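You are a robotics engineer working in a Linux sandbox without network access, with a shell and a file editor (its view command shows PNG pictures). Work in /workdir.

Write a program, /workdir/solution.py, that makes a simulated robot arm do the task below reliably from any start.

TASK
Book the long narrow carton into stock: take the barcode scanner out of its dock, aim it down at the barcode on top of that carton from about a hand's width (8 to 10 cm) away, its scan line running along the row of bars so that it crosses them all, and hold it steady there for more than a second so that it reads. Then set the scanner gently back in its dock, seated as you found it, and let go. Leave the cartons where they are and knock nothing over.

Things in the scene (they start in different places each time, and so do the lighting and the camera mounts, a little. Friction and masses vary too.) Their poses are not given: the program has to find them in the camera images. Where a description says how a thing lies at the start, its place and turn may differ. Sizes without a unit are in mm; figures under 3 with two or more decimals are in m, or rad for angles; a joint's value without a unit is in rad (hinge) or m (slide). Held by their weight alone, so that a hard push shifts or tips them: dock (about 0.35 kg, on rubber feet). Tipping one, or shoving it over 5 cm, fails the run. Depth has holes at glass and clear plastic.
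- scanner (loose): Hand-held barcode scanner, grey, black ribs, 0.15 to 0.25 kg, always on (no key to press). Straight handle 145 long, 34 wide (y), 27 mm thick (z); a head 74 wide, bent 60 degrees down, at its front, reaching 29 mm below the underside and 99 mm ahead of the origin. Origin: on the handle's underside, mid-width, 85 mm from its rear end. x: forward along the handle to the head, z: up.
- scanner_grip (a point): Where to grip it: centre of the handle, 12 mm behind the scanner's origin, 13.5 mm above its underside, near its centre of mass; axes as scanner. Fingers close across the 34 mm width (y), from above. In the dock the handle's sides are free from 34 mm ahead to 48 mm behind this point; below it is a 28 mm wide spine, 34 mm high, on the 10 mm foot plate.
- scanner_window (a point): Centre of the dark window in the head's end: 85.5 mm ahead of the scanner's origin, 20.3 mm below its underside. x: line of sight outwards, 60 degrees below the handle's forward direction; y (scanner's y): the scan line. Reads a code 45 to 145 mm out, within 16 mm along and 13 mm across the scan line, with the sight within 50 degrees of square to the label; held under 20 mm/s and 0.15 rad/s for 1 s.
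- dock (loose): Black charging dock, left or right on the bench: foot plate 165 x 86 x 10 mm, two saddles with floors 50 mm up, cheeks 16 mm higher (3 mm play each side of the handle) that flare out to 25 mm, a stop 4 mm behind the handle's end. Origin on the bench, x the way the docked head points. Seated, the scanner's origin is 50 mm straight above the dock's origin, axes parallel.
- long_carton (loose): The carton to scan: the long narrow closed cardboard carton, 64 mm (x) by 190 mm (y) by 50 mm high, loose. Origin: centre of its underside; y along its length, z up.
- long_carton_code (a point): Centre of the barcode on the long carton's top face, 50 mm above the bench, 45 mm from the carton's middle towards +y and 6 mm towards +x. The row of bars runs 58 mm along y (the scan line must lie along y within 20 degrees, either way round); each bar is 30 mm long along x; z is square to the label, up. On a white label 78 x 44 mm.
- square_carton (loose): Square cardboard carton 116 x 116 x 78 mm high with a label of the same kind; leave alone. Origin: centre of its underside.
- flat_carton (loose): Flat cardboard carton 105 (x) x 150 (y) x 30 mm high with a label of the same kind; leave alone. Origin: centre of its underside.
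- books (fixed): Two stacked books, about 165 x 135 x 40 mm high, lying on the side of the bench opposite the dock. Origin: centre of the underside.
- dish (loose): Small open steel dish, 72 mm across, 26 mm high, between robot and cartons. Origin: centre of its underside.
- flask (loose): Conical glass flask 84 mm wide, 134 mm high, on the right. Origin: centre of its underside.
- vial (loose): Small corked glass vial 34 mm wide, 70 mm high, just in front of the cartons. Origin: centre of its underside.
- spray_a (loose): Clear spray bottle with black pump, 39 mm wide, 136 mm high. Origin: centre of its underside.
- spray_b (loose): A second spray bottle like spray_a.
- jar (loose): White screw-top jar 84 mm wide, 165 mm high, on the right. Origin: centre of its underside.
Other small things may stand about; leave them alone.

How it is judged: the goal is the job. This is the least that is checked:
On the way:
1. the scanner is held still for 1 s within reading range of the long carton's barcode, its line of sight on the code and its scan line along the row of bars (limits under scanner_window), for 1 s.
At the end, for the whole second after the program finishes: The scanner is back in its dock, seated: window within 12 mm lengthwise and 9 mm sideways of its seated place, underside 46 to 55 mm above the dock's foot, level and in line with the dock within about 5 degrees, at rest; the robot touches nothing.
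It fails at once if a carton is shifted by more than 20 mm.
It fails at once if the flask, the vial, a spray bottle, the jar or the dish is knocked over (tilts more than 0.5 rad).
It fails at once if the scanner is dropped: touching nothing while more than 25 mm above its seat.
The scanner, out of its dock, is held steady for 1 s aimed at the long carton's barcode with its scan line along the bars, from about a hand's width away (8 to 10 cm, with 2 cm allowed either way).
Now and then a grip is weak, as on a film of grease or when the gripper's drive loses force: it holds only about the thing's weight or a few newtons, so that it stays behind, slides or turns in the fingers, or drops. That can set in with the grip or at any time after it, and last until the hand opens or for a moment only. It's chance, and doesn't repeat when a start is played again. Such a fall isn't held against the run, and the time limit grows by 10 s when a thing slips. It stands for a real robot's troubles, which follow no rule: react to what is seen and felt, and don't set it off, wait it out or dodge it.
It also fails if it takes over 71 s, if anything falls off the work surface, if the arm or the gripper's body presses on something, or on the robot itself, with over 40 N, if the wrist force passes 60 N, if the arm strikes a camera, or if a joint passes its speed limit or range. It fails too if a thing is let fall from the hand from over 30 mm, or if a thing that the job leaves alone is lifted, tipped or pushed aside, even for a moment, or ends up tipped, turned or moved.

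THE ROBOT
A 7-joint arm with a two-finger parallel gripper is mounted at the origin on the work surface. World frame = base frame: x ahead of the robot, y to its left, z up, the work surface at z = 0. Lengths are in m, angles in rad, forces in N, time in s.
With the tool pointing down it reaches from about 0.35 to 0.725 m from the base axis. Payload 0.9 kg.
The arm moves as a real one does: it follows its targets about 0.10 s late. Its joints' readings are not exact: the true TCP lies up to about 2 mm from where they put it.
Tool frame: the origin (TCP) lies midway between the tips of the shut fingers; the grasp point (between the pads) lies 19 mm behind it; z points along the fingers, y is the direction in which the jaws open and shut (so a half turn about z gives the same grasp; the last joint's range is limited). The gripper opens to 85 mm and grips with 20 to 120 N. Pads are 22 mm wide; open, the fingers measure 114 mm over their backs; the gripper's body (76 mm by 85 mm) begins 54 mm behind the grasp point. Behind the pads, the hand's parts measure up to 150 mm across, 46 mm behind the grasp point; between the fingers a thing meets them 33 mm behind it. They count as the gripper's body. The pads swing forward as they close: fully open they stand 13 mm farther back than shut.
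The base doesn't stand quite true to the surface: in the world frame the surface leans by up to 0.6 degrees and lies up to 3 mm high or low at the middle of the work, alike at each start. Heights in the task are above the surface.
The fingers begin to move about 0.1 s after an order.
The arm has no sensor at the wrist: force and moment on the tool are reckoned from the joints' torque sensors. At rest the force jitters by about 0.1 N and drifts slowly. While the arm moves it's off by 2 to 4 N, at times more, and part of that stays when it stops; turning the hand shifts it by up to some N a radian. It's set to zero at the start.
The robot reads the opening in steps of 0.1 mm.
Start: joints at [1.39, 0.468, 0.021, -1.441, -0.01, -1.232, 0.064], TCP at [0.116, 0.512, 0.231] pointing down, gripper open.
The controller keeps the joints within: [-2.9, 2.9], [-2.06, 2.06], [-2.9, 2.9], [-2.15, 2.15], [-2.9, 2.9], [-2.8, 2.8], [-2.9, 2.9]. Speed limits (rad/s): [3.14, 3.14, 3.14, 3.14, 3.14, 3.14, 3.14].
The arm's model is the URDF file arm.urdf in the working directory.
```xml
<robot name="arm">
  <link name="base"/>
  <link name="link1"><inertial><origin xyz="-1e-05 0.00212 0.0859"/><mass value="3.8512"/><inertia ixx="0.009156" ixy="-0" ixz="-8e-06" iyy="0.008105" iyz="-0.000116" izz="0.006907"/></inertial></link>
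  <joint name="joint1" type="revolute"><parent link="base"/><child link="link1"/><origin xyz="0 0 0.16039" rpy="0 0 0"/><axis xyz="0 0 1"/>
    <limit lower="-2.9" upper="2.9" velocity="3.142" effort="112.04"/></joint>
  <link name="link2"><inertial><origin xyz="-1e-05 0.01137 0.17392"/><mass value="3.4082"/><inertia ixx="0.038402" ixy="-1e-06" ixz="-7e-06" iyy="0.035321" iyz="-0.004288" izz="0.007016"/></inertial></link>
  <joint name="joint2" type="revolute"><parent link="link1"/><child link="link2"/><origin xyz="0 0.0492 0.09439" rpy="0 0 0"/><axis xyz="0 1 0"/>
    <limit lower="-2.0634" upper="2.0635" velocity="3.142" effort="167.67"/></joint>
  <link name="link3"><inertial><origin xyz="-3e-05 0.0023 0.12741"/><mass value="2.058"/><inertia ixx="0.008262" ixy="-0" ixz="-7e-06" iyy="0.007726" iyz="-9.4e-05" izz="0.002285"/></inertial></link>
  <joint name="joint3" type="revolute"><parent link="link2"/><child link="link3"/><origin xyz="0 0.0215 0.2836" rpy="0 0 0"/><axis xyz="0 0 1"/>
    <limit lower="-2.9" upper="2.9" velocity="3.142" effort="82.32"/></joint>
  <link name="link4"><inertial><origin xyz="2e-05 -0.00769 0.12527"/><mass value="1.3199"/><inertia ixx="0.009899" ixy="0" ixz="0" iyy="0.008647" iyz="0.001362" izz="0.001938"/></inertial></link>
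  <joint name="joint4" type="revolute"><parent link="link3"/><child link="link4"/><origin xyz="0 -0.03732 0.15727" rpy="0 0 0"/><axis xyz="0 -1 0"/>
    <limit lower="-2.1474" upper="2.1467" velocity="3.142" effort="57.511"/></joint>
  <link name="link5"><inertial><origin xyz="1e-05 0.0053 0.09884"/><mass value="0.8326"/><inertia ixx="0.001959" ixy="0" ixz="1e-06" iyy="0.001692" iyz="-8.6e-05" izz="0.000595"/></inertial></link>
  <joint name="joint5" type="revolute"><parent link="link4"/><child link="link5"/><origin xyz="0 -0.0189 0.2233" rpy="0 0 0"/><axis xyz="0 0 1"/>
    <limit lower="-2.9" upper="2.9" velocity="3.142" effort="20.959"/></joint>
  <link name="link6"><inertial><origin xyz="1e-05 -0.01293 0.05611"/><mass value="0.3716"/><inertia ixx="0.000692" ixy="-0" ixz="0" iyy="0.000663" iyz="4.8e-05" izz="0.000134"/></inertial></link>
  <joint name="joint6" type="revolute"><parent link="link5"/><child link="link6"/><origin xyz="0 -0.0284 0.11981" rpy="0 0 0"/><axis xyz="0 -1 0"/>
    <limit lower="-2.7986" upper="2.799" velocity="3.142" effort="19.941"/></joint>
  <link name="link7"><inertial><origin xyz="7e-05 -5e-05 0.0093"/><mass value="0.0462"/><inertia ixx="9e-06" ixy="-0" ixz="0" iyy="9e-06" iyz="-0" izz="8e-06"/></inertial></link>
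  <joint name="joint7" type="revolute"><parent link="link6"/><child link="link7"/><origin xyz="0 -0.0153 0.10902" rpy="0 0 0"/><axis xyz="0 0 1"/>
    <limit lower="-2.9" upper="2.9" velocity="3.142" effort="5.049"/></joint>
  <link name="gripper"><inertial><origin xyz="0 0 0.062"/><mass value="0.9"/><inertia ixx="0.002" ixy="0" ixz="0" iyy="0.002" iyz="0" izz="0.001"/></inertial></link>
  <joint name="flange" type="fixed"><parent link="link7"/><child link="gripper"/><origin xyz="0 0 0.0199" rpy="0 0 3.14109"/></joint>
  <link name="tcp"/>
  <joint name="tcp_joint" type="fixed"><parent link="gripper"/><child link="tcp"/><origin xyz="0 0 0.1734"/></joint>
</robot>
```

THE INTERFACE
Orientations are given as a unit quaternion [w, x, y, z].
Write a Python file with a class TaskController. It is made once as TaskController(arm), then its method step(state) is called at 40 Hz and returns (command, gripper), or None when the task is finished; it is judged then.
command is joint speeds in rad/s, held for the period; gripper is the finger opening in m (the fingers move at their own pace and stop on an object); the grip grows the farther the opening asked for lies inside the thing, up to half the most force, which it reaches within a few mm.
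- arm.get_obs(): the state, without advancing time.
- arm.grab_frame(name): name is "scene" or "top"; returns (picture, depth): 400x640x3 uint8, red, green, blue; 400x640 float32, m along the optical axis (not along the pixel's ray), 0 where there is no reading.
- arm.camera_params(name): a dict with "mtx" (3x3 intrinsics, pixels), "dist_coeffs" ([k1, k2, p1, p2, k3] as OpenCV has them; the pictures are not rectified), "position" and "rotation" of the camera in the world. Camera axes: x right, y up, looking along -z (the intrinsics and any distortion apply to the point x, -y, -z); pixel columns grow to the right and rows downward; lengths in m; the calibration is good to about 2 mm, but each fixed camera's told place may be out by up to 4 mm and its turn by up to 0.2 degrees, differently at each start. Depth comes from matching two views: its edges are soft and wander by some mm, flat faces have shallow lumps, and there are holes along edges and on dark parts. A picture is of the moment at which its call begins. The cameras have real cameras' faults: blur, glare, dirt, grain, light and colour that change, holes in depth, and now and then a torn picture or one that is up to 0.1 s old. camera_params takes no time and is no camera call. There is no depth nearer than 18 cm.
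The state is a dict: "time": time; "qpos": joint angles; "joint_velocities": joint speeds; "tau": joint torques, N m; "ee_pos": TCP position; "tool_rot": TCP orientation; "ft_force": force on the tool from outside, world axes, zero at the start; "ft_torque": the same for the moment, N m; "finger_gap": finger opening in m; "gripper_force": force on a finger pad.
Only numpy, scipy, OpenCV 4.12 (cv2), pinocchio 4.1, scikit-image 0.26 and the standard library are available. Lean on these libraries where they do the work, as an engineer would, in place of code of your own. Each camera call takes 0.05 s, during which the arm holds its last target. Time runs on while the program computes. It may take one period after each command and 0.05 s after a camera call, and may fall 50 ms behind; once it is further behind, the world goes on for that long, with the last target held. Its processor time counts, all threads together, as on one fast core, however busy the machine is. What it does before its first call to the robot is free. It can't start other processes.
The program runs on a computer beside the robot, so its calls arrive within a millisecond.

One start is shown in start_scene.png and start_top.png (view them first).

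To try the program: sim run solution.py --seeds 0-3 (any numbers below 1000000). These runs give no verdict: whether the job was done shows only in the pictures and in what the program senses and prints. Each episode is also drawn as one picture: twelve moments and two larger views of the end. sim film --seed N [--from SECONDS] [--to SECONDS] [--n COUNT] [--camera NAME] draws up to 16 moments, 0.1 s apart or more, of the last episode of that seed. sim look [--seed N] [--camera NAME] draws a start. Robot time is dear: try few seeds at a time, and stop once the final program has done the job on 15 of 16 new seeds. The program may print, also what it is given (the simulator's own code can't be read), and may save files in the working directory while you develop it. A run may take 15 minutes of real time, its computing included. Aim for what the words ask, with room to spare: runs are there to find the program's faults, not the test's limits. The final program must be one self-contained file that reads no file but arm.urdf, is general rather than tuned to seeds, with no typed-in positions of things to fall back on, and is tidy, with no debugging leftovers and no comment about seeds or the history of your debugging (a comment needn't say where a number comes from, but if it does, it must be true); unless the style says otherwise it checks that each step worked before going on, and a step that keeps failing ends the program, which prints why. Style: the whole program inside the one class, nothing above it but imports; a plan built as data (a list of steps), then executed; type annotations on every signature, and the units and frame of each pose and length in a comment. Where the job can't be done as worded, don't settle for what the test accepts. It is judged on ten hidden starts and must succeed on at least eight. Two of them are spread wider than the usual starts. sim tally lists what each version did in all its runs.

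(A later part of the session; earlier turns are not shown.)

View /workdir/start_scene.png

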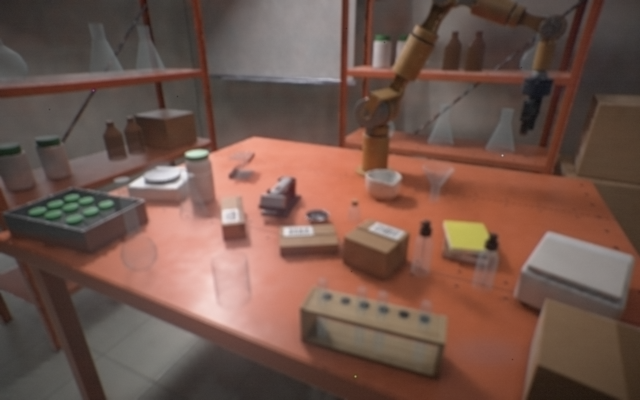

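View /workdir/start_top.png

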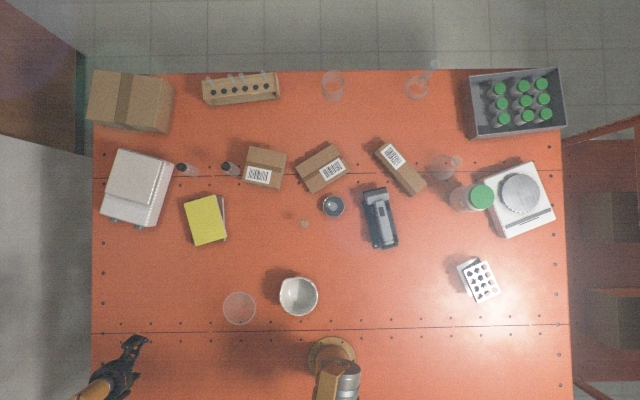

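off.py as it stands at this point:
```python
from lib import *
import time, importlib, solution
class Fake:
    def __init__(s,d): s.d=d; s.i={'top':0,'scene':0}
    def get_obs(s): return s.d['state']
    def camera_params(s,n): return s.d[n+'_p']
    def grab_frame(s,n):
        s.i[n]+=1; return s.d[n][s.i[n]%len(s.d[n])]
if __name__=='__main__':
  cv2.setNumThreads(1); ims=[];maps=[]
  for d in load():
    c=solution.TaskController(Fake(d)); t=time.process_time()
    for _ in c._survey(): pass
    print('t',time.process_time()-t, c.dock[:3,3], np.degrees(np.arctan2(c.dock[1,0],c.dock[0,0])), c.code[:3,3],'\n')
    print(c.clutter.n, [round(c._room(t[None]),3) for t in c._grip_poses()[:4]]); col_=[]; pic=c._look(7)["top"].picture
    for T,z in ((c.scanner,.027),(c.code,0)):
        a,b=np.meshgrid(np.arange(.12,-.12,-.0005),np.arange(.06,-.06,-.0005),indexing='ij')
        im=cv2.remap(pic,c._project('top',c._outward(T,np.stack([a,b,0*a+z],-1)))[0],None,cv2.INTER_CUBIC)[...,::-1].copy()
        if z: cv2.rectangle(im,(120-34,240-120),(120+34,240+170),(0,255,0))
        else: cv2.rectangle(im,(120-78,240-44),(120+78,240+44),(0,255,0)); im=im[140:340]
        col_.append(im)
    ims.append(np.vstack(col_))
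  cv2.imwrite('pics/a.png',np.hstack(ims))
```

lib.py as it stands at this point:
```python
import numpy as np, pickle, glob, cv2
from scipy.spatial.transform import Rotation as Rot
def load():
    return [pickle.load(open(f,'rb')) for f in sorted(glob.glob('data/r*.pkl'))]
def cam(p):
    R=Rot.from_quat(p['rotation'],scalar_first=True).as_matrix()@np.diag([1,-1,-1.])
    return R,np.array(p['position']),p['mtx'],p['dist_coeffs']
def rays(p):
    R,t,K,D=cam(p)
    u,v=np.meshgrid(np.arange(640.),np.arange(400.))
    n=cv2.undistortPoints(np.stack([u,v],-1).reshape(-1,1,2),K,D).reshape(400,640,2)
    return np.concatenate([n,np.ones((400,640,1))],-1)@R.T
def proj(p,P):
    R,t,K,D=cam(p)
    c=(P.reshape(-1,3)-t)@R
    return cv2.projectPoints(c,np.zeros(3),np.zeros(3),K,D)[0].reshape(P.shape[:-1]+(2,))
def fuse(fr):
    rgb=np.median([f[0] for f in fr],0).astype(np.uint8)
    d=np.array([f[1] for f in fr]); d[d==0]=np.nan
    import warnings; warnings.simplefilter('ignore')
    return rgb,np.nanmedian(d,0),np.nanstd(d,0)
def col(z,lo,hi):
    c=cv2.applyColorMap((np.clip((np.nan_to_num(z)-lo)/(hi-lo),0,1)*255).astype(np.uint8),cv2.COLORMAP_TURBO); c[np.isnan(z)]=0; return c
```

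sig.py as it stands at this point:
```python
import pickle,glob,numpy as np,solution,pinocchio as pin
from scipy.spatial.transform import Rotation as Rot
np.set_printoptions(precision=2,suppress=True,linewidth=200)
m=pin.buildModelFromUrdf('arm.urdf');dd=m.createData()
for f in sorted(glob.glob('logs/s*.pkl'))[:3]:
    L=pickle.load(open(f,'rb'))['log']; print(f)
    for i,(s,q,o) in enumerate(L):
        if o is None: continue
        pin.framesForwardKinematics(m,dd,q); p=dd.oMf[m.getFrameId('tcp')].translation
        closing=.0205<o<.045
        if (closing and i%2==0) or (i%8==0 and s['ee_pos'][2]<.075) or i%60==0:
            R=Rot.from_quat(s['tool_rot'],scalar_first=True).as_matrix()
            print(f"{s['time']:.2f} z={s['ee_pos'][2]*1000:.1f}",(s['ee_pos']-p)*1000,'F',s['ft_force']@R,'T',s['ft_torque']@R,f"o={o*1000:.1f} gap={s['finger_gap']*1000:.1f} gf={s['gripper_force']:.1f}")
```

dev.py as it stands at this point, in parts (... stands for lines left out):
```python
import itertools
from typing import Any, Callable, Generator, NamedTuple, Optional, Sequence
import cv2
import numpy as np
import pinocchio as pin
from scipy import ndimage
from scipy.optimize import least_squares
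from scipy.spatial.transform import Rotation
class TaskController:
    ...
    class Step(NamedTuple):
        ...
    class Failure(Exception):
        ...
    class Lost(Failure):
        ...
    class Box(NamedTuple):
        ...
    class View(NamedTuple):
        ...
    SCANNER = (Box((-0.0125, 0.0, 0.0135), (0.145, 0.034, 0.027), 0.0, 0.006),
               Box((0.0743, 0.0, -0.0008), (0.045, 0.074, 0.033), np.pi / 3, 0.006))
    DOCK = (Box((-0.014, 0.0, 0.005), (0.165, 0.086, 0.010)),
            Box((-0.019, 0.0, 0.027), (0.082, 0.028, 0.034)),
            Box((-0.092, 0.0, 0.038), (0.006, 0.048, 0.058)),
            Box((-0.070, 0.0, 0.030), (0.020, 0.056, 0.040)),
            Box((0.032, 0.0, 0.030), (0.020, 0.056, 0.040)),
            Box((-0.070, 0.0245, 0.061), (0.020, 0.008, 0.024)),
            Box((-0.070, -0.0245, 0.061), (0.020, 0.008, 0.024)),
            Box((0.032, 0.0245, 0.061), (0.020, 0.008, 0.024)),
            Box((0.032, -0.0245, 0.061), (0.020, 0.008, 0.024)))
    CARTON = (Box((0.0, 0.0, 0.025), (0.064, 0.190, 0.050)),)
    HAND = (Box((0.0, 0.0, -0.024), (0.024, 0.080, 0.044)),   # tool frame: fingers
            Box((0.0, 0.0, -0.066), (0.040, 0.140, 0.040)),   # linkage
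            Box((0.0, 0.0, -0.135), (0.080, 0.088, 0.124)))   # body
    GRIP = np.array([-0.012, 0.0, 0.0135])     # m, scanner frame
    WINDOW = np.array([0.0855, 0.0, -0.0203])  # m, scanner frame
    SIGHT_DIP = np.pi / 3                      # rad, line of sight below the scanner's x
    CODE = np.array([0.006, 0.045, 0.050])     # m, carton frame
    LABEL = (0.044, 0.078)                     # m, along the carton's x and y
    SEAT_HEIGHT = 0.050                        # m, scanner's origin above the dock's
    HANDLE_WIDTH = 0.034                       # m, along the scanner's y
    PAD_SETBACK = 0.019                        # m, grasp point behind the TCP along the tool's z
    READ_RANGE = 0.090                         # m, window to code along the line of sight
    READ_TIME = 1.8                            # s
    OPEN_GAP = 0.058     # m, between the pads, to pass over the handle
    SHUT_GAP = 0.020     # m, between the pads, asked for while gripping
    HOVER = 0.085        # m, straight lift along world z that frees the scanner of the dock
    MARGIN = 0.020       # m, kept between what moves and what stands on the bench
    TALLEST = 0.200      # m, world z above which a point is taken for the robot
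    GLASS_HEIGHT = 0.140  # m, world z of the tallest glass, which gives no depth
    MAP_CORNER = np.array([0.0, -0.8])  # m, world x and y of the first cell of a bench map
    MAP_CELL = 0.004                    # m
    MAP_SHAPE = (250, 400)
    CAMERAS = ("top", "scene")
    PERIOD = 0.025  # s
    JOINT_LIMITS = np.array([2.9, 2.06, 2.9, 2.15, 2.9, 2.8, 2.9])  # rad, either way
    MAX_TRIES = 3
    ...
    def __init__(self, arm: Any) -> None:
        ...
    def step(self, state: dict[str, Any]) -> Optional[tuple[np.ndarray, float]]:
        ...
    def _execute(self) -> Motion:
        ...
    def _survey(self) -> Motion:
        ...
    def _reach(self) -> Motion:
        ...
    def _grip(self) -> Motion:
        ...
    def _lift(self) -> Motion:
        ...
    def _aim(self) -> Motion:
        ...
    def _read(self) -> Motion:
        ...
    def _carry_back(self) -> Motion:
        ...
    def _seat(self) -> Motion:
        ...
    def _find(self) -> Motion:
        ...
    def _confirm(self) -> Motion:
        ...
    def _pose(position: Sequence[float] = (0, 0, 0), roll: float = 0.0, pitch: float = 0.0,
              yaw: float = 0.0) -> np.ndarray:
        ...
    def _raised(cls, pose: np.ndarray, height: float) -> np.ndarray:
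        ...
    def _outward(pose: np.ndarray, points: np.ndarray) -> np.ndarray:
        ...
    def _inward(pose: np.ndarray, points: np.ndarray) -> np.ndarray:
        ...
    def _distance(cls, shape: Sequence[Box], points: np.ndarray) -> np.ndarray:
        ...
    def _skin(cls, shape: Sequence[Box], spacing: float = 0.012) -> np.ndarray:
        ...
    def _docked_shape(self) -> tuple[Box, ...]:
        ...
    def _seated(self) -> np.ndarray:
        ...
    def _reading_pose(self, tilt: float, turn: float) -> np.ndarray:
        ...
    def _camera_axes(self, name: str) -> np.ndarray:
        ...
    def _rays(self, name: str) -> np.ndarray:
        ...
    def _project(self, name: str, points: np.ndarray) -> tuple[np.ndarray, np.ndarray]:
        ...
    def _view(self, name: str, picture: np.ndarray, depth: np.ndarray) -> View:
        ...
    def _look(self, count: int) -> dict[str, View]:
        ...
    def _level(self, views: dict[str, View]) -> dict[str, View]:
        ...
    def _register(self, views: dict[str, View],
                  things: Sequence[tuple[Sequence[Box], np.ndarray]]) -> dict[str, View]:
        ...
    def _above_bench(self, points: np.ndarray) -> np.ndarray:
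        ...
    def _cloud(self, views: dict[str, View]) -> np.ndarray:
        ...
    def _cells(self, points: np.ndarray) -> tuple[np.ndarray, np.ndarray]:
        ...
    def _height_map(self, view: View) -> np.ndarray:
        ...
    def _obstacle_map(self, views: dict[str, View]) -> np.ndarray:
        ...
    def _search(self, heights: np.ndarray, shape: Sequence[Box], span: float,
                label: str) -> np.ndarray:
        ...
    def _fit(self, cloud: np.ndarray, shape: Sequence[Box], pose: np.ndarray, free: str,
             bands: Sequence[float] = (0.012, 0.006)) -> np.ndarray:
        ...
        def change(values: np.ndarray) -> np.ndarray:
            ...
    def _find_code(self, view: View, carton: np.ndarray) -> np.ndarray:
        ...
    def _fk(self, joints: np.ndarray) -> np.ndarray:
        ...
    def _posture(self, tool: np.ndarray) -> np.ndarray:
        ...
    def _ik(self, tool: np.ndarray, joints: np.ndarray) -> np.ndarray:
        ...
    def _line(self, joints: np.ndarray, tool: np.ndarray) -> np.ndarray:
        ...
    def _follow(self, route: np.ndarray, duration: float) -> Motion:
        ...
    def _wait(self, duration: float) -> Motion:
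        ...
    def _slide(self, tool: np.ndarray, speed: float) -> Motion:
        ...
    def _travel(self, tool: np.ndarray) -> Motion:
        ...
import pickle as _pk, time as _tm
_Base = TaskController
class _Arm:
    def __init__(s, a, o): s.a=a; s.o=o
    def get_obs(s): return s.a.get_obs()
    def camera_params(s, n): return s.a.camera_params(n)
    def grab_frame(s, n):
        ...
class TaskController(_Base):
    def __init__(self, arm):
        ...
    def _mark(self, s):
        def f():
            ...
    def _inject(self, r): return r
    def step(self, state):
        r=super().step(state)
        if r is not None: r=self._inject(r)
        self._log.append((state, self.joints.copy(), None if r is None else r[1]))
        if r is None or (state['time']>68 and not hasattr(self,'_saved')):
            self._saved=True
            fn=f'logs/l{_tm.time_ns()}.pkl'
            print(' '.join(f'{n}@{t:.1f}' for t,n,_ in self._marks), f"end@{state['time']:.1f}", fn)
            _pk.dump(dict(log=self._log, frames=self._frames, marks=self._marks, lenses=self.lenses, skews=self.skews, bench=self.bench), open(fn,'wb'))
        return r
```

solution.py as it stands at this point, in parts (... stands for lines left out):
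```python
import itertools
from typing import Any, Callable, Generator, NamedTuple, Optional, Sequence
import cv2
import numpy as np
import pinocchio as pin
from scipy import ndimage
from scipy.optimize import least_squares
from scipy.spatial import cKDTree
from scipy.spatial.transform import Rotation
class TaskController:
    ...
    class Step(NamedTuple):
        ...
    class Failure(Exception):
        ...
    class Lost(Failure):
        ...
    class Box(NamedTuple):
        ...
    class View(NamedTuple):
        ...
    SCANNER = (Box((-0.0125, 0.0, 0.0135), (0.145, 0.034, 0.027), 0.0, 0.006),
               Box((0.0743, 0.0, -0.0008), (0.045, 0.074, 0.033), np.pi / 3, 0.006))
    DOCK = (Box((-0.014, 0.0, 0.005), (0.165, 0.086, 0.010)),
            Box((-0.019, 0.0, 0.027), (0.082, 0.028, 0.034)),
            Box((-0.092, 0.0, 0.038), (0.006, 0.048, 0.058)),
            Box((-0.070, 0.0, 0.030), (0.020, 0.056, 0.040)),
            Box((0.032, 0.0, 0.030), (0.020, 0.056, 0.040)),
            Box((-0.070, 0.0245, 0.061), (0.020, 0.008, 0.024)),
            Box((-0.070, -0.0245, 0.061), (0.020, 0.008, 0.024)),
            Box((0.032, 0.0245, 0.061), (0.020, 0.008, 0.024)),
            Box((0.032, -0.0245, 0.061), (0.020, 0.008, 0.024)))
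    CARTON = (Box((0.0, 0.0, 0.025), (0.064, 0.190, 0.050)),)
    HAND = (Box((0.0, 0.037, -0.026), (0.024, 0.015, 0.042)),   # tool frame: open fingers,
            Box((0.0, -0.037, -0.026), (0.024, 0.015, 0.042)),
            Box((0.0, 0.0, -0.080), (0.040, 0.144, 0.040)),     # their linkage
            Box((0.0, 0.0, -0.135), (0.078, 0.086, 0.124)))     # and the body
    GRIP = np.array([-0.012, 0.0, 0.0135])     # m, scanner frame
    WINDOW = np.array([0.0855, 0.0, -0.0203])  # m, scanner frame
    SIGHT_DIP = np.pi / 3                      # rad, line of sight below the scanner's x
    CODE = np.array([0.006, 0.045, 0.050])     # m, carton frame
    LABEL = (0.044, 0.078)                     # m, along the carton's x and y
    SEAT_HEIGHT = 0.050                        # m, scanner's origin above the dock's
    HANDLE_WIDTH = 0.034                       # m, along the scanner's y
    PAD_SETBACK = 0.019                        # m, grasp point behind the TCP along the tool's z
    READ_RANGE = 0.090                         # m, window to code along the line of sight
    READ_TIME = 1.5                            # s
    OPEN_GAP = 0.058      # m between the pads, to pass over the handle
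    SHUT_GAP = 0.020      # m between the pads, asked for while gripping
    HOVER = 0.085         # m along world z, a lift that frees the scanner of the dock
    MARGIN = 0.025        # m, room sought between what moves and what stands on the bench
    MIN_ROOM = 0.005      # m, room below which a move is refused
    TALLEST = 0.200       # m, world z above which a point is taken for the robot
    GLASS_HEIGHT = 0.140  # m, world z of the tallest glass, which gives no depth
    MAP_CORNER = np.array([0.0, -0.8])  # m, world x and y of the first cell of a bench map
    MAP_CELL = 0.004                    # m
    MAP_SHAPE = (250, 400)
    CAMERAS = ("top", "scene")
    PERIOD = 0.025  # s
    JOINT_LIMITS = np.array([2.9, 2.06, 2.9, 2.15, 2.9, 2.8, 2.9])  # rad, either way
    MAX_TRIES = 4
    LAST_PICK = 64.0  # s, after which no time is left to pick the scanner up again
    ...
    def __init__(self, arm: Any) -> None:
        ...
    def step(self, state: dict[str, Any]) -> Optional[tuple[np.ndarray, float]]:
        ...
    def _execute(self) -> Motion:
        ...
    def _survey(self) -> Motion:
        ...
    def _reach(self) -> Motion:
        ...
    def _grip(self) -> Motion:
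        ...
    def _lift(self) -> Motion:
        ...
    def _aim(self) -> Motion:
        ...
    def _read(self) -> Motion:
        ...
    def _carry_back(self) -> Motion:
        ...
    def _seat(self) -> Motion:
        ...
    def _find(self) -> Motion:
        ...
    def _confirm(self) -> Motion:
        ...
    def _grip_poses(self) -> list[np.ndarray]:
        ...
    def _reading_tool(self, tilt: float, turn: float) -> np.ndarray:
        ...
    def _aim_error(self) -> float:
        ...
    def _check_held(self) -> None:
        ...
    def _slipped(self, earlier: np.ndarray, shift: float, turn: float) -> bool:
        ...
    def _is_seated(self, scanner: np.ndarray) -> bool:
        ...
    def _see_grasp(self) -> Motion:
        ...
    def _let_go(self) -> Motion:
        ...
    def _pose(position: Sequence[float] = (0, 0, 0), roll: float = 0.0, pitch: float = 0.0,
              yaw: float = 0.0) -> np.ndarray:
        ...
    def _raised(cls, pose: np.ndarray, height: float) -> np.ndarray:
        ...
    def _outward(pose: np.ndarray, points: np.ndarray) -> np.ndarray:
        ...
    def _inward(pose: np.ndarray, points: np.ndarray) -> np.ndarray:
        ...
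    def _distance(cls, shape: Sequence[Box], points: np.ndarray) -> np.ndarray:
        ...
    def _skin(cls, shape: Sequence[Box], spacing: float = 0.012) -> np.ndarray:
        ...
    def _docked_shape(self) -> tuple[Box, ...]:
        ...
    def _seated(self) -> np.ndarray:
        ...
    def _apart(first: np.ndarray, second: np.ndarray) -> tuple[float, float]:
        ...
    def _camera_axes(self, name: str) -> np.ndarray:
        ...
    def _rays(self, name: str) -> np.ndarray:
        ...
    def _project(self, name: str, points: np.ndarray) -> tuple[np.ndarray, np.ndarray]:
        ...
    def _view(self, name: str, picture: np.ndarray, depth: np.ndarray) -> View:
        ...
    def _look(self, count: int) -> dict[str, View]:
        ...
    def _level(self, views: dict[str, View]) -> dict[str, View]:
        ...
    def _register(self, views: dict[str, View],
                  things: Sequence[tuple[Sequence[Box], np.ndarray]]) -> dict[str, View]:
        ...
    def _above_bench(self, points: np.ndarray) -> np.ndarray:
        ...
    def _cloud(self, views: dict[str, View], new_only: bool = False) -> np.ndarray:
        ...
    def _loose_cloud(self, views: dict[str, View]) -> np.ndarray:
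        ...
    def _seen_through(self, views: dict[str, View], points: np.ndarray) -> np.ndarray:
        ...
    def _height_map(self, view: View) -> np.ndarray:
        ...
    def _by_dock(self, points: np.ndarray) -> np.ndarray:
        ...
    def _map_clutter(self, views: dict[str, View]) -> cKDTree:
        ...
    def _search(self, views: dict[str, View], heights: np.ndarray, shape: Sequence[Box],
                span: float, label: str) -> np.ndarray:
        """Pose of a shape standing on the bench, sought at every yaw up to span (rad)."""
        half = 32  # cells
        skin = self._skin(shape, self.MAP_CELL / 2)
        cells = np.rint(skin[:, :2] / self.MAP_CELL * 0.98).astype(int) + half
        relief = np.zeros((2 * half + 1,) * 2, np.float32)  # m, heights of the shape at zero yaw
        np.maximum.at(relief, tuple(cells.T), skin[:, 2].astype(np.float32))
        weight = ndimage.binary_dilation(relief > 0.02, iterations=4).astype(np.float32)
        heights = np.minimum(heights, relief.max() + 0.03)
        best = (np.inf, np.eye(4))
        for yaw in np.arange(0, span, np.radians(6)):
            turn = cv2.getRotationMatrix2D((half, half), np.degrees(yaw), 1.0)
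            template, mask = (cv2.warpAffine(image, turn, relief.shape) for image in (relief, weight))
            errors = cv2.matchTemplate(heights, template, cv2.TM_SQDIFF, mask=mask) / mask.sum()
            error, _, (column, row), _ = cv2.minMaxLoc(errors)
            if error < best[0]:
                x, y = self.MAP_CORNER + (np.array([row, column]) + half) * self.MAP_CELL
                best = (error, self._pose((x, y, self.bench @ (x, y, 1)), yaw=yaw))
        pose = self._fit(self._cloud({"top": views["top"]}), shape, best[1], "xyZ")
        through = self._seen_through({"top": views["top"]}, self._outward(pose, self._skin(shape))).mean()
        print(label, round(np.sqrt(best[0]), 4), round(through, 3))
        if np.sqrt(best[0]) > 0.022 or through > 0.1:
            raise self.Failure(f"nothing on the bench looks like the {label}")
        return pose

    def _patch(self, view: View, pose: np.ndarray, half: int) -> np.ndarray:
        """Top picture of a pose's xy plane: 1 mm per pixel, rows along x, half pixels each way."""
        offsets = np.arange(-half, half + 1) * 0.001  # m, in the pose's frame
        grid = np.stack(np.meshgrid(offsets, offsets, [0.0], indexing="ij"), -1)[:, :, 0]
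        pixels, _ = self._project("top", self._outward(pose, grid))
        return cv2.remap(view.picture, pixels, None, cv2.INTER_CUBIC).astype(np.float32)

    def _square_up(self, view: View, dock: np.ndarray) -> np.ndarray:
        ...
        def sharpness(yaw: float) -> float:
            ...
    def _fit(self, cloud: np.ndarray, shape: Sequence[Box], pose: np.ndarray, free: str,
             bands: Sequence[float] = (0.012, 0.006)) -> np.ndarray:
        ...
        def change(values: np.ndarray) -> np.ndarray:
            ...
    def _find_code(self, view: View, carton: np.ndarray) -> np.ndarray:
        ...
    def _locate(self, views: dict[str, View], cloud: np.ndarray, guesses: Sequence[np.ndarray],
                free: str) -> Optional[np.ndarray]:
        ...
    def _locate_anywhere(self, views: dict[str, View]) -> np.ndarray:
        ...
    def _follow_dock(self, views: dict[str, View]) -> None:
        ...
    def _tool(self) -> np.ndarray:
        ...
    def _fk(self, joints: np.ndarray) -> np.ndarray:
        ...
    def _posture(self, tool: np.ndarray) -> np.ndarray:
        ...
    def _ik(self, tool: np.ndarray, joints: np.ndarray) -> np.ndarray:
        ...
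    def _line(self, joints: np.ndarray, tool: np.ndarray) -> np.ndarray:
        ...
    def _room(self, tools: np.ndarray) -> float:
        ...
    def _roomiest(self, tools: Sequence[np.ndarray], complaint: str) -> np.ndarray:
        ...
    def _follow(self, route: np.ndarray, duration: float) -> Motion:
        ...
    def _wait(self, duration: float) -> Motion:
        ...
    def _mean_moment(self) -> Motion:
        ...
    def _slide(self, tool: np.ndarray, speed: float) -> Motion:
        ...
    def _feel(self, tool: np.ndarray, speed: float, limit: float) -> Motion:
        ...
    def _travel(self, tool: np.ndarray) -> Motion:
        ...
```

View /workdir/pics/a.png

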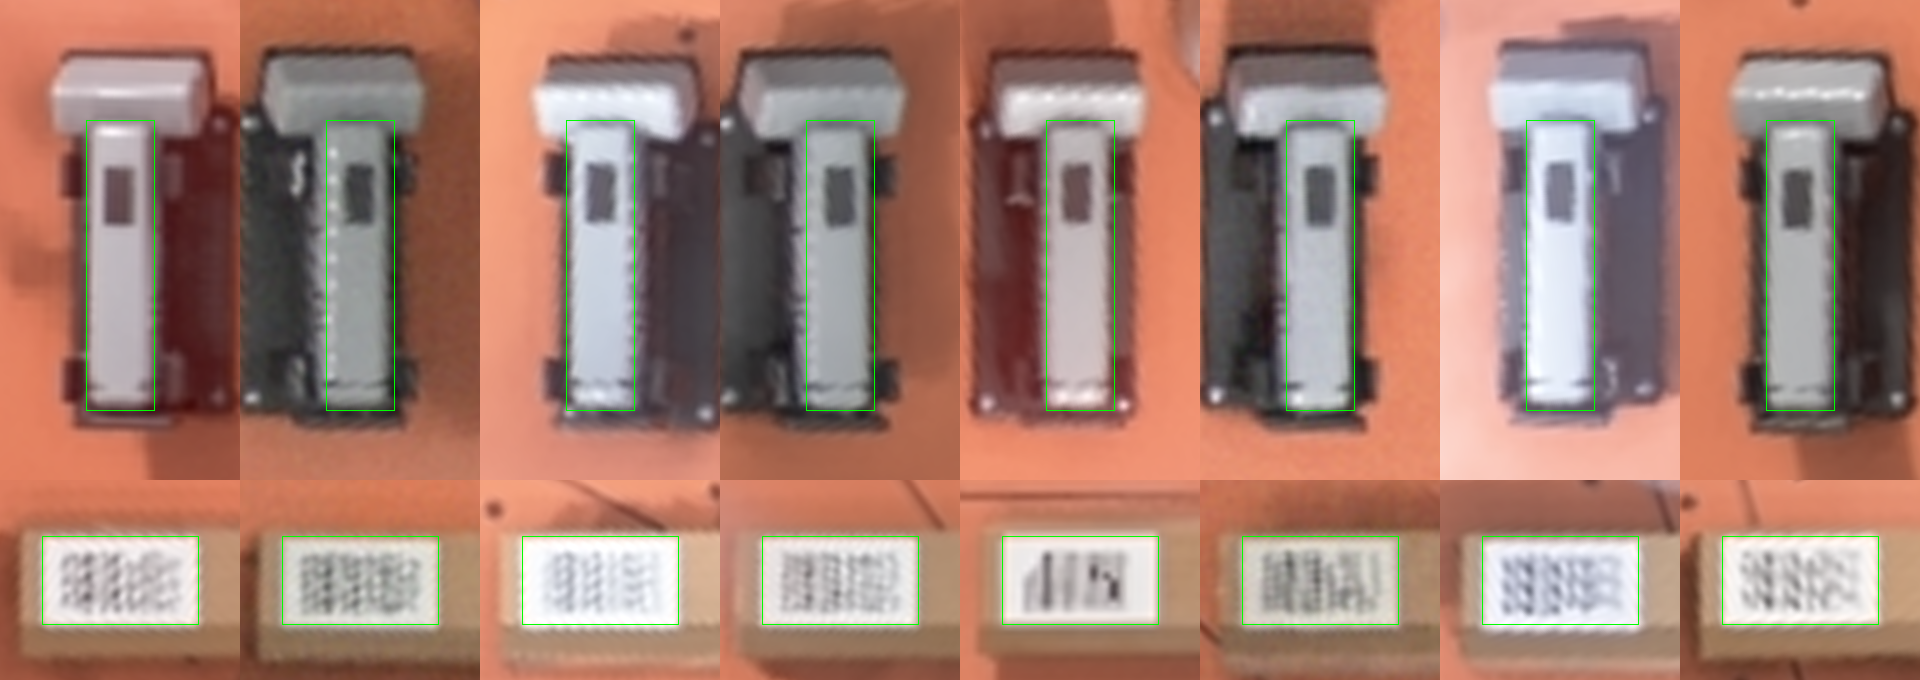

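```bash
cd /workdir; sed -i 's/or through > 0.1:/or through > 0.2:/' solution.py; cat > marg.py <<'E'
from off import *
import io,contextlib
for d in load():
    c=solution.TaskController(Fake(d)); v=c._level(c._look(7)); H=c._height_map(v['top'])
    for shape,span,l in ((c._docked_shape(),2*np.pi,'dock'),(c.CARTON,np.pi,'carton')):
        T=c._search(v,H,shape,span,l)
        i,j=np.meshgrid(np.arange(250),np.arange(400),indexing='ij'); P=np.dstack([i*.004,j*.004-.8,0*i+.03])
        q=c._inward(T,P); H2=np.where((abs(q[...,0])<(.12 if l=='dock' else .05))&(abs(q[...,1])<(.06 if l=='dock' else .11)),0,H).astype(np.float32)
        try: c._search(v,H2,shape,span,'   second')
        except Exception as e: pass
        if l=='dock':
            try: c._search(v,H[::-1,::-1].copy(),shape,.6,'   flipped')
            except Exception as e: pass
E
python marg.py | paste - - - - -
cat > ih2.py <<'E'
from lib import *
import solution,io,contextlib
from scipy import ndimage
np.set_printoptions(precision=1,suppress=True,linewidth=200)
D=load()
class Fake:
    def __init__(s,L,d): s.f=list(L['frames']); s.d=d; s.st=L['log'][0][0]
    def get_obs(s): return s.st
    def camera_params(s,n): return s.d[n+'_p']
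    def grab_frame(s,n):
        a,s.last,f=s.f.pop(0); assert a==n; return f
for f,di in zip(sorted(glob.glob('logs/s*.pkl')),(2,3,1)):
    L=pickle.load(open(f,'rb')); A=Fake(L,D[di]); c=solution.TaskController(A)
    with contextlib.redirect_stdout(io.StringIO()):
        for _ in c._survey(): pass
    G=np.linalg.inv(c._grip_poses()[0])@c.scanner
    for k in range(3):
        v=c._look(3); c.joints=A.last['qpos']; T=c._tool(); S=T@G; out=''
        for mode in range(4):
            vv={}
            for n in v:
                z=v[n].depth; bad=~(np.hypot(*np.gradient(z))<.014)
                if mode==0: bad[:]=False
                if mode==1: bad=ndimage.binary_dilation(bad)
                if mode==2: bad=~(abs(cv2.GaussianBlur(z,(5,5),1)-z)<.002)
                if mode==3: bad=~(abs(cv2.blur(z,(3,3))-z)<.0012)
                P=v[n].points.copy(); P[bad]=np.nan; vv[n]=v[n]._replace(points=P)
            P=c._loose_cloud(vv); P=P[np.linalg.norm(P-T[:3,3],axis=1)<.15]
            with contextlib.redirect_stdout(io.StringIO()) as so: F=c._locate(v,P,[S],'xyzY')
            E=np.linalg.inv(S)@F
            out+=f"{(c._inward(S,c._outward(F,c.GRIP))-c.GRIP)*1000} {np.degrees(np.arcsin(-E[2,0])):.1f} {so.getvalue()[7:].strip()}".ljust(44)
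        print(k,out)
        if k!=1: c._follow_dock(v)
E
python ih2.py
```

```text
dock 0.0161 0.017	   second 0.0225 0.19	   flipped 0.0225 0.638	carton 0.0085 0.041	   second 0.0209 0.196
dock 0.0143 0.011	   second 0.0226 0.189	   flipped 0.0231 0.604	carton 0.0084 0.063	   second 0.0206 0.198
dock 0.0145 0.015	   second 0.0227 0.18	   flipped 0.0236 0.361	carton 0.0101 0.012	   second 0.021 0.2
dock 0.0141 0.02	   second 0.0225 0.192	   flipped 0.0297 0.506	carton 0.008 0.063	   second 0.0208 0.188
dock 0.0138 0.02	   second 0.023 0.186	   flipped 0.0285 0.425	carton 0.009 0.029	   second 0.0207 0.196
dock 0.0163 0.008	   second 0.0228 0.181	   flipped 0.0248 0.586	carton 0.0101 0.007	   second 0.0209 0.184
dock 0.0142 0.016	   second 0.0226 0.188	   flipped 0.026 0.297	carton 0.009 0.022	   second 0.0206 0.191
dock 0.0158 0.019	   second 0.0227 0.195	   flipped 0.0263 0.378	carton 0.0093 0.043	   second 0.0209 0.198
Traceback (most recent call last):
  File "/workdir/ih2.py", line 30, in <module>
    E=np.linalg.inv(S)@F
      ~~~~~~~~~~~~~~~~^~
ValueError: matmul: Input operand 1 does not have enough dimensions (has 0, gufunc core with signature (n?,k),(k,m?)->(n?,m?) requires 1)
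```

```bash
cd /workdir; sed -i 's/^            E=np.linalg.inv(S)@F/            if F is None: out+=so.getvalue().strip().ljust(44); continue\n&/' ih2.py; python ih2.py
```

```text
0 [-1.3  2.9 -0.5] 0.5 419 0.96 0.04          [-1.4  2.3 -0.4] 0.4 503 0.97 0.043         [-1.6  3.5 -0.3] 0.4 420 0.98 0.047                                                     
dock [ 1.8 -0.6  0. ] 0.9
1 [ 1.3  5.6 -2.4] -0.1 373 0.99 0.02         [ 1.3 -1.2 -2.3] 0.1 301 1.0 0.04           [ 1.3 -3.9 -2.2] 0.1 508 1.0 0.11                                                       
2 [-1.9  2.2 -0.6] -0.3 420 0.96 0.047        [-1.8  1.8 -0.2] -0.0 508 0.98 0.05         [-2.   2.8 -0.4] -0.2 418 0.98 0.043                                                    
dock [ 1.8 -0.5  0. ] 0.7
0 [-0.9  0.4 -0.8] -0.0 323 0.93 0.037        [-0.7  0.7 -0.7] 0.1 457 0.95 0.04          [-0.8  0.6 -0.7] 0.1 319 0.95 0.037                                                     
dock [0.4 2.1 0. ] 0.0
1 [-0.1  3.  -1. ] 0.2 323 0.98 0.013         [ 0.1  3.1 -0.9] 0.5 501 1.0 0.013          [ 0.1  3.5 -0.8] 0.6 398 1.0 0.013                                                      
2 [-0.9  1.  -1. ] 0.2 326 0.93 0.04          [-0.8  0.9 -0.6] 0.3 463 0.95 0.04          [-1.   0.6 -0.7] 0.3 292 0.98 0.043                                                     
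dock [0.9 1.1 0. ] 1.0
0 [-2.8  3.  -1.1] -1.1 302 0.92 0.03         [-2.6  3.6 -0.9] -0.9 426 0.93 0.033        [-2.7  3.6 -0.9] -0.9 270 0.94 0.033                                                    
dock [2.  1.4 0. ] 0.4
1 [ 5.5 -0.   0.7] -1.3 555 0.99 0.013        [ 5.4 -0.1  1. ] -1.2 415 1.0 0.013         [ 5.4 -0.4  1.1] -1.1 300 1.0 0.013                                                     
2 [-1.3  3.4 -1.2] -0.6 302 0.91 0.04         [-1.5  2.9 -0.8] -0.4 429 0.93 0.03         [-1.6  2.5 -0.9] -0.5 279 0.96 0.03                                                     
dock [1.4 1.1 0. ] 0.6
```

```bash
cd /workdir; cat > ih3.py <<'E'
exec(open('ih2.py').read().split('for f,di')[0])
from scipy.optimize import least_squares
C=solution.TaskController
g=np.stack(np.meshgrid(np.arange(-.095,.11,.003),np.arange(-.048,.0481,.003),np.arange(-.04,.038,.003)),-1).reshape(-1,3)
dd=C._distance(C.SCANNER,g); shell=g[(dd>-.008)&(dd<.004)][::3]; print(len(shell))
def thr(c,views,pts,er,mg):
    e=np.zeros(len(pts),bool)
    for n,v in views.items():
        px,d=c._project(n,pts); u,w=np.rint(px).astype(int).T; z=np.nan_to_num(v.depth)
        if er: z=cv2.erode(z,np.ones((3,3),np.uint8))
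        e|=z[w,u]>d+mg
    return e
def fit(c,P,E,pose,w):
    sc=np.array([1,1,1,10])*.001
    ch=lambda x:c._pose(x[:3]*.001,pitch=x[3]*.01)
    a=c._inward(pose,P); a=a[abs(c._distance(c.SCANNER,a))<.006]; e=c._inward(pose,E)
    r=least_squares(lambda x:np.r_[c._distance(c.SCANNER,c._inward(ch(x),a))*1000,w*np.minimum(c._distance(c.SCANNER,c._inward(ch(x),e)),0)*1000,x*.1],np.zeros(4),loss='cauchy',f_scale=1.8)
    return pose@ch(r.x)
for f,di in zip(sorted(glob.glob('logs/s*.pkl')),(2,3,1)):
    L=pickle.load(open(f,'rb')); A=Fake(L,D[di]); c=solution.TaskController(A)
    with contextlib.redirect_stdout(io.StringIO()):
        for _ in c._survey(): pass
    G=np.linalg.inv(c._grip_poses()[0])@c.scanner
    for k in range(3):
        v=c._look(3); c.joints=A.last['qpos']; T=c._tool(); S=T@G; out=''
        P=c._loose_cloud(v); P=P[np.linalg.norm(P-T[:3,3],axis=1)<.15]
        with contextlib.redirect_stdout(io.StringIO()) as so: F0=c._locate(v,P,[S],'xyzY')
        for er,mg,w in ((0,1,0),(1,.012,1),(0,.012,1),(0,.03,1),(0,.03,2),(0,.06,2)):
            F=F0
            for it in range(2):
                sh=c._outward(F,shell); F=fit(c,P,sh[thr(c,v,sh,er,mg)],F,w)
            E=np.linalg.inv(S)@F
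            out+=f"{(c._inward(S,c._outward(F,c.GRIP))-c.GRIP)*1000} {np.degrees(np.arcsin(-E[2,0])):.1f}".ljust(25)
        print(k,out)
E
python ih3.py
```

```text
3677
0 [-1.3  2.7 -0.7] 0.3     [-1.3  2.7 -0.7] 0.3     [-1.2  3.1 -0.6] 0.4     [-1.2  2.9 -0.7] 0.4     [-1.1  3.  -0.6] 0.4     [-1.2  2.7 -0.7] 0.4     
1 [ 1.4  5.9 -2.4] -0.1    [ 1.4  5.8 -2.4] -0.1    [ 1.5  5.  -2.5] -0.0    [ 1.4  5.3 -2.5] -0.1    [ 1.4  4.8 -2.5] -0.1    [ 1.4  5.  -2.5] -0.0    
2 [-1.7  2.2 -0.6] -0.1    [-1.7  2.2 -0.6] -0.1    [-1.6  3.  -0.6] -0.0    [-1.6  2.5 -0.6] -0.0    [-1.5  2.7 -0.5] 0.0     [-1.5  2.4 -0.6] -0.0    
0 [-0.9  0.7 -0.8] -0.0    [-0.9  0.7 -0.8] -0.0    [-0.8  0.6 -1. ] -0.1    [-0.7  0.9 -1. ] 0.0     [-0.6  1.  -1.1] 0.0     [-0.6  1.  -1. ] 0.0     
1 [-0.   2.6 -1. ] 0.3     [-0.   2.6 -1. ] 0.3     [ 0.2  2.  -1.1] 0.4     [ 0.1  2.5 -1.1] 0.4     [ 0.2  2.5 -1.1] 0.4     [ 0.1  2.7 -1.1] 0.4     
2 [-0.8  0.7 -0.7] 0.3     [-0.8  0.7 -0.7] 0.3     [-1.   0.6 -0.8] 0.1     [-0.8  1.  -0.8] 0.3     [-0.9  1.2 -0.8] 0.2     [-0.8  1.  -0.8] 0.2     
0 [-2.6  3.6 -1.1] -1.0    [-2.5  3.6 -1.1] -1.0    [-2.3  2.  -1.2] -0.9    [-2.3  2.6 -1.1] -0.9    [-2.1  2.2 -1.1] -0.8    [-2.1  2.8 -1.1] -0.8    
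1 [ 5.5 -0.   0.7] -1.3    [ 5.5 -0.   0.7] -1.3    [5.6 0.1 0.6] -1.2       [5.5 0.  0.6] -1.3       [5.5 0.1 0.5] -1.3       [5.5 0.1 0.6] -1.2       
2 [-1.6  3.2 -1. ] -0.7    [-1.6  2.9 -0.9] -0.7    [-1.2  1.1 -1.2] -0.6    [-1.3  1.7 -1. ] -0.6    [-1.2  0.5 -1. ] -0.5    [-1.2  2.3 -1. ] -0.5
```

```bash
cd /workdir; cat > ed.py <<'E'
s=open('solution.py').read()
def between(a,b,new):
    global s
    i=s.index(a); j=s.index(b,i) if b else len(s); s=s[:i]+new+s[j:]
def rep(a,b):
    global s
    assert s.count(a)==1,(a,s.count(a)); s=s.replace(a,b)
def save(): open('solution.py','w').write(s)
E
python - <<'E'
exec(open('ed.py').read())
rep("        best = (np.inf, np.eye(4))\n","        matches = []\n")
between("            if error < best[0]:","    def _patch",'''            x, y = self.MAP_CORNER + (np.array([row, column]) + half) * self.MAP_CELL
            matches.append((np.sqrt(error), self._pose((x, y, self.bench @ (x, y, 1)), yaw=yaw)))
        cloud = self._cloud({"top": views["top"]})
        for error, rough in sorted(matches, key=lambda match: match[0])[:10]:
            pose = self._fit(cloud, shape, rough, "xyZ")
            through = self._seen_through({"top": views["top"]}, self._outward(pose, self._skin(shape)))
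            print(label, round(error, 4), round(through.mean(), 3))
            if through.mean() < 0.13:
                return pose
        raise self.Failure(f"nothing on the bench looks like the {label}")

''')
save()
E
cat > wrap.txt <<'E'


import pickle as _pk, time as _tm
_Base = TaskController
class TaskController(_Base):
    def __init__(self, arm):
        self._frames=[]; self._log=[]; self._marks=[]; self._name=''
        super().__init__(arm)
        self.plan=[s._replace(action=self._mark(s)) for s in self.plan]
    def _look(self, count):
        v=super()._look(count)
        self._frames.append((self.state, self.joints.copy(), self.grasp, self.dock, {n:(w.picture,(np.nan_to_num(w.depth)*10000).clip(0,65000).astype(np.uint16)) for n,w in v.items()}))
        return v
    def _mark(self, s):
        def f():
            self._name=s.name; self._t0=self.state['time']
            self._marks.append((self.state['time'], s.name, {k:getattr(self,k,None) for k in ('grasp','scanner','dock','code')})); return s.action()
        return f
    def _inject(self, r): return r
    def step(self, state):
        r=super().step(state)
        if r is not None: r=self._inject(r)
        self._log.append((state, self.joints.copy(), None if r is None else r[1]))
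        if r is None or (state['time']>70 and not hasattr(self,'_saved')):
            self._saved=True
            fn=f'logs/l{_tm.time_ns()}.pkl'
            print(' '.join(f'{n}@{t:.1f}' for t,n,_ in self._marks), f"end@{state['time']:.1f}", fn)
            _pk.dump(dict(log=self._log, frames=self._frames[:22], marks=self._marks, lenses=self.lenses, skews=self.skews, bench=self.bench), open(fn,'wb'))
        return r
E
cat solution.py wrap.txt > dev.py; time sim run dev.py --seeds 4-7
```

```text
seed 4: ran (33.9 s, 0.88 s of it while the program computed)
  peaks (forces smoothed over 0.04 s; joint_speed as a share of its limit): {'wrist_N': 16.08, 'joint_speed': 0.45}
  printed:
    docked scanner 0.0142 0.017
    long carton 0.0089 0.019
    shifts [[1.5, -3.8, 0.0], [0.1, 1.0, 0.0]]
    label [(np.float32(-0.057), np.float32(0.065), array([-0.001, -0.001])), (np.float32(-0.398), np.float32(0.014), array([0.005, 0.008]))]
    travel 0.025 0.231
    touch 2.0 0.016
    seated [0. 0. 0.] [0. 0. 0.]
    locate 311 0.96 0.003
    slip [ 0.2 -1.6  0.6] 0.6
    stance [30.  0.] 0.016
    travel 0.023 0.222
    locate 327 1.0 0.01
    aim [86.5  5.2 -3.9]
    locate 327 1.0 0.007
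    aim [91.   0.5 -1. ]
    locate 338 1.0 0.01
    aim [90.8 -0.  -1. ]
    slip [ 0.  -0.5  0.3] 0.1
    travel 0.021 0.223
    locate 588 0.97 0.003
    dock [1.8 0.4 0. ] 0.4
    slip [ 0.  -2.1  1.1] 1.1
    seat lead 0.0005
    seat height 0.1
    locate 358 0.94 0.007
    seated [ 0.3  1.4 -0.6] [-0.3 -0.2 -0.3]
    seated [ 0.3  1.4 -0.6] [-0.3 -0.2 -0.3]
    Done: the barcode was scanned and the scanner is seated in its dock.
    survey@0.1 reach@0.1 grip@7.0 lift@8.9 aim@10.8 read@17.4 carry back@19.5 seat@25.1 find@30.3 confirm@32.3 end@32.6 logs/l1799213966860555471.pkl
seed 5: ran (26.12 s, 1.37 s of it while the program computed)
  peaks (forces smoothed over 0.04 s; joint_speed as a share of its limit): {'wrist_N': 15.17, 'joint_speed': 0.37}
  printed:
    docked scanner 0.0144 0.02
    long carton 0.0088 0.022
    shifts [[0.6, -5.8, 0.0], [3.2, -2.9, 0.0]]
    label [(np.float32(0.05), np.float32(0.065), array([0.004, 0.   ])), (np.float32(-0.278), np.float32(0.011), array([0.008, 0.008]))]
    travel 0.025 0.231
    touch 1.8 -0.034
    seated [0. 0. 0.] [0. 0. 0.]
    locate 446 0.95 0.04
    locate 446 0.95 0.04
    locate 446 0.82 0.453
    locate 446 0.95 0.04
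    locate 446 0.45 0.383
    locate 446 0.1 0.193
    locate 446 0.83 0.443
    locate 446 0.69 0.3
    locate 446 0.95 0.04
    locate 446 0.82 0.453
    locate 446 0.95 0.04
    locate 446 0.77 0.43
    locate 446 0.16 0.23
    locate 446 0.27 0.533
    locate 446 0.95 0.04
    locate 446 0.95 0.04
    locate 446 0.82 0.453
    locate 446 0.06 0.207
    locate 446 0.41 0.407
    locate 446 0.04 0.24
    locate 446 0.05 0.15
    slip [-0.5  2.   0.2] 0.0
    stance [30.  0.] 0.025
    travel 0.02 0.13
    locate 336 0.99 0.03
    aim [89.3 -2.4 -1.2]
    locate 340 0.98 0.013
    aim [90.  -2.3 -2.8]
    slip [ 0.   0.1 -0.1] 0.5
    travel 0.019 0.203
    locate 449 0.98 0.03
    dock [ 2.3 -0.5  0. ] 0.5
    slip [-0.4  0.9  0.3] 0.2
    seat lead 0.0005
    seat height 0.1
    locate 574 0.95 0.027
    seated [-0.3 -1.3  0.3] [ 1.3 -0.3 -0.2]
    seated [-0.3 -1.3  0.3] [ 1.3 -0.3 -0.2]
    Done: the barcode was scanned and the scanner is seated in its dock.
    survey@0.0 reach@0.0 grip@6.1 lift@8.1 aim@10.3 read@13.0 carry back@15.1 seat@17.8 find@22.5 confirm@24.5 end@24.8 logs/l1799213956583729499.pkl
seed 6: ran (33.77 s, 1.8 s of it while the program computed)
  peaks (forces smoothed over 0.04 s; joint_speed as a share of its limit): {'wrist_N': 13.46, 'joint_speed': 0.46}
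  printed:
    docked scanner 0.0159 0.011
    long carton 0.0099 0.012
    shifts [[2.7, 0.5, 0.0], [1.2, 2.5, 0.0]]
    label [(np.float32(-0.079), np.float32(0.063), array([0.003, 0.002])), (np.float32(-0.38), np.float32(0.011), array([0.008, 0.008]))]
    travel 0.025 0.231
    touch 0.0 0.176
    seated [0. 0. 0.] [0. 0. 0.]
    locate 341 0.89 0.023
    locate 341 0.81 0.05
    locate 341 0.67 0.387
    locate 341 0.76 0.043
    locate 341 0.62 0.353
    locate 341 0.52 0.053
    locate 341 0.65 0.35
    locate 341 0.89 0.023
    locate 341 0.81 0.05
    locate 341 0.67 0.387
    locate 341 0.49 0.207
    locate 341 0.66 0.44
    locate 341 0.09 0.167
    locate 341 0.19 0.49
    locate 341 0.89 0.023
    locate 341 0.89 0.023
    locate 341 0.89 0.023
    locate 341 0.13 0.253
    locate 341 0.34 0.197
    locate 341 0.12 0.31
    locate 341 0.11 0.2
    slip [ 0.3  0.  -0.8] 0.6
    stance [ 30. 180.] 0.025
    travel 0.025 0.188
    locate 469 0.98 0.017
    aim [79.2  1.2  9.3]
    locate 468 0.99 0.043
    aim [89.3  0.   0.1]
    locate 466 0.99 0.063
    locate 466 0.99 0.063
    locate 466 0.99 0.063
    locate 466 0.5 0.437
    locate 466 0.48 0.257
    locate 466 0.51 0.52
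    locate 466 0.99 0.063
    locate 466 0.99 0.063
    locate 466 0.99 0.063
    locate 466 0.99 0.063
    locate 466 0.41 0.483
    locate 466 0.99 0.063
    locate 466 0.43 0.463
    locate 466 0.19 0.693
    locate 466 0.99 0.063
    locate 466 0.68 0.33
    locate 466 0.99 0.063
    locate 466 0.68 0.33
    locate 466 0.49 0.277
    locate 466 0.31 0.813
    locate 466 0.45 0.283
    aim [89.1  0.   0. ]
    slip [ 0.1 -0.   0.2] 0.0
    travel 0.025 0.205
    locate 372 0.9 0.02
    locate 372 0.9 0.02
    locate 372 0.66 0.38
    locate 372 0.14 0.283
    locate 372 0.47 0.413
    locate 372 0.88 0.013
    locate 372 0.66 0.427
    locate 372 0.66 0.377
    locate 372 0.9 0.02
    locate 372 0.66 0.393
    locate 372 0.79 0.043
    locate 372 0.64 0.37
    locate 372 0.16 0.217
    locate 372 0.23 0.507
    locate 372 0.9 0.02
    locate 372 0.8 0.043
    locate 372 0.66 0.377
    locate 372 0.13 0.34
    locate 372 0.37 0.34
    locate 372 0.1 0.313
    locate 372 0.11 0.24
    dock [3.6 0.4 0. ] 1.3
    slip [3.  1.7 2.4] 4.0
    seat lead 0.002
    seat height 1.7
    locate 485 0.93 0.02
    seated [1.8 1.2 0.3] [-0.4 -0.8 -0.8]
    seated [1.8 1.2 0.3] [-0.4 -0.8 -0.8]
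    Done: the barcode was scanned and the scanner is seated in its dock.
    survey@0.0 reach@0.0 grip@7.2 lift@9.2 aim@11.3 read@17.6 carry back@20.0 seat@25.7 find@30.1 confirm@32.1 end@32.5 logs/l1799213967658183657.pkl
seed 7: ran (27.12 s, 0.97 s of it while the program computed)
  peaks (forces smoothed over 0.04 s; joint_speed as a share of its limit): {'wrist_N': 3.98, 'joint_speed': 0.4}
  printed:
    docked scanner 0.0163 0.012
    long carton 0.0096 0.022
    shifts [[-1.7, 4.2, 0.0], [-3.3, 5.5, 0.0]]
    label [(np.float32(-0.045), np.float32(0.071), array([0., 0.])), (np.float32(-0.37), np.float32(0.016), array([0.005, 0.008]))]
    travel 0.025 0.231
    touch 1.3 -0.071
    seated [0. 0. 0.] [0. 0. 0.]
    locate 582 0.96 0.013
    slip [-0.2 -1.6 -0.2] 0.5
    stance [30.  0.] 0.025
    travel 0.025 0.131
    locate 428 1.0 0.013
    aim [89.6  1.8 -2.7]
    locate 421 1.0 0.01
    aim [89.9  1.5 -3.5]
    slip [-0.1 -0.3  0.2] 0.3
    travel 0.025 0.204
    locate 578 0.98 0.007
    dock [ 3.  -0.4  0. ] 0.0
    slip [ 0.2 -0.6 -0.1] 0.7
    seat lead 0.0005
    seat height -0.4
    locate 461 0.98 0.037
    seated [0.4 0.2 0.3] [ 1.6  0.1 -1.1]
    seated [0.4 0.2 0.3] [ 1.6  0.1 -1.1]
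    Done: the barcode was scanned and the scanner is seated in its dock.
    survey@0.1 reach@0.1 grip@6.0 lift@8.4 aim@10.3 read@13.5 carry back@15.5 seat@18.7 find@23.5 confirm@25.5 end@25.8 logs/l1799213957993468431.pkl
seed 4 drawn, picture: /workdir/pics/film_15_4.png
seed 5 drawn, picture: /workdir/pics/film_15_5.png
seed 6 drawn, picture: /workdir/pics/film_15_6.png
seed 7 drawn, picture: /workdir/pics/film_15_7.png
4 run

real	1m15.450s
user	0m0.029s
sys	0m0.008s
```

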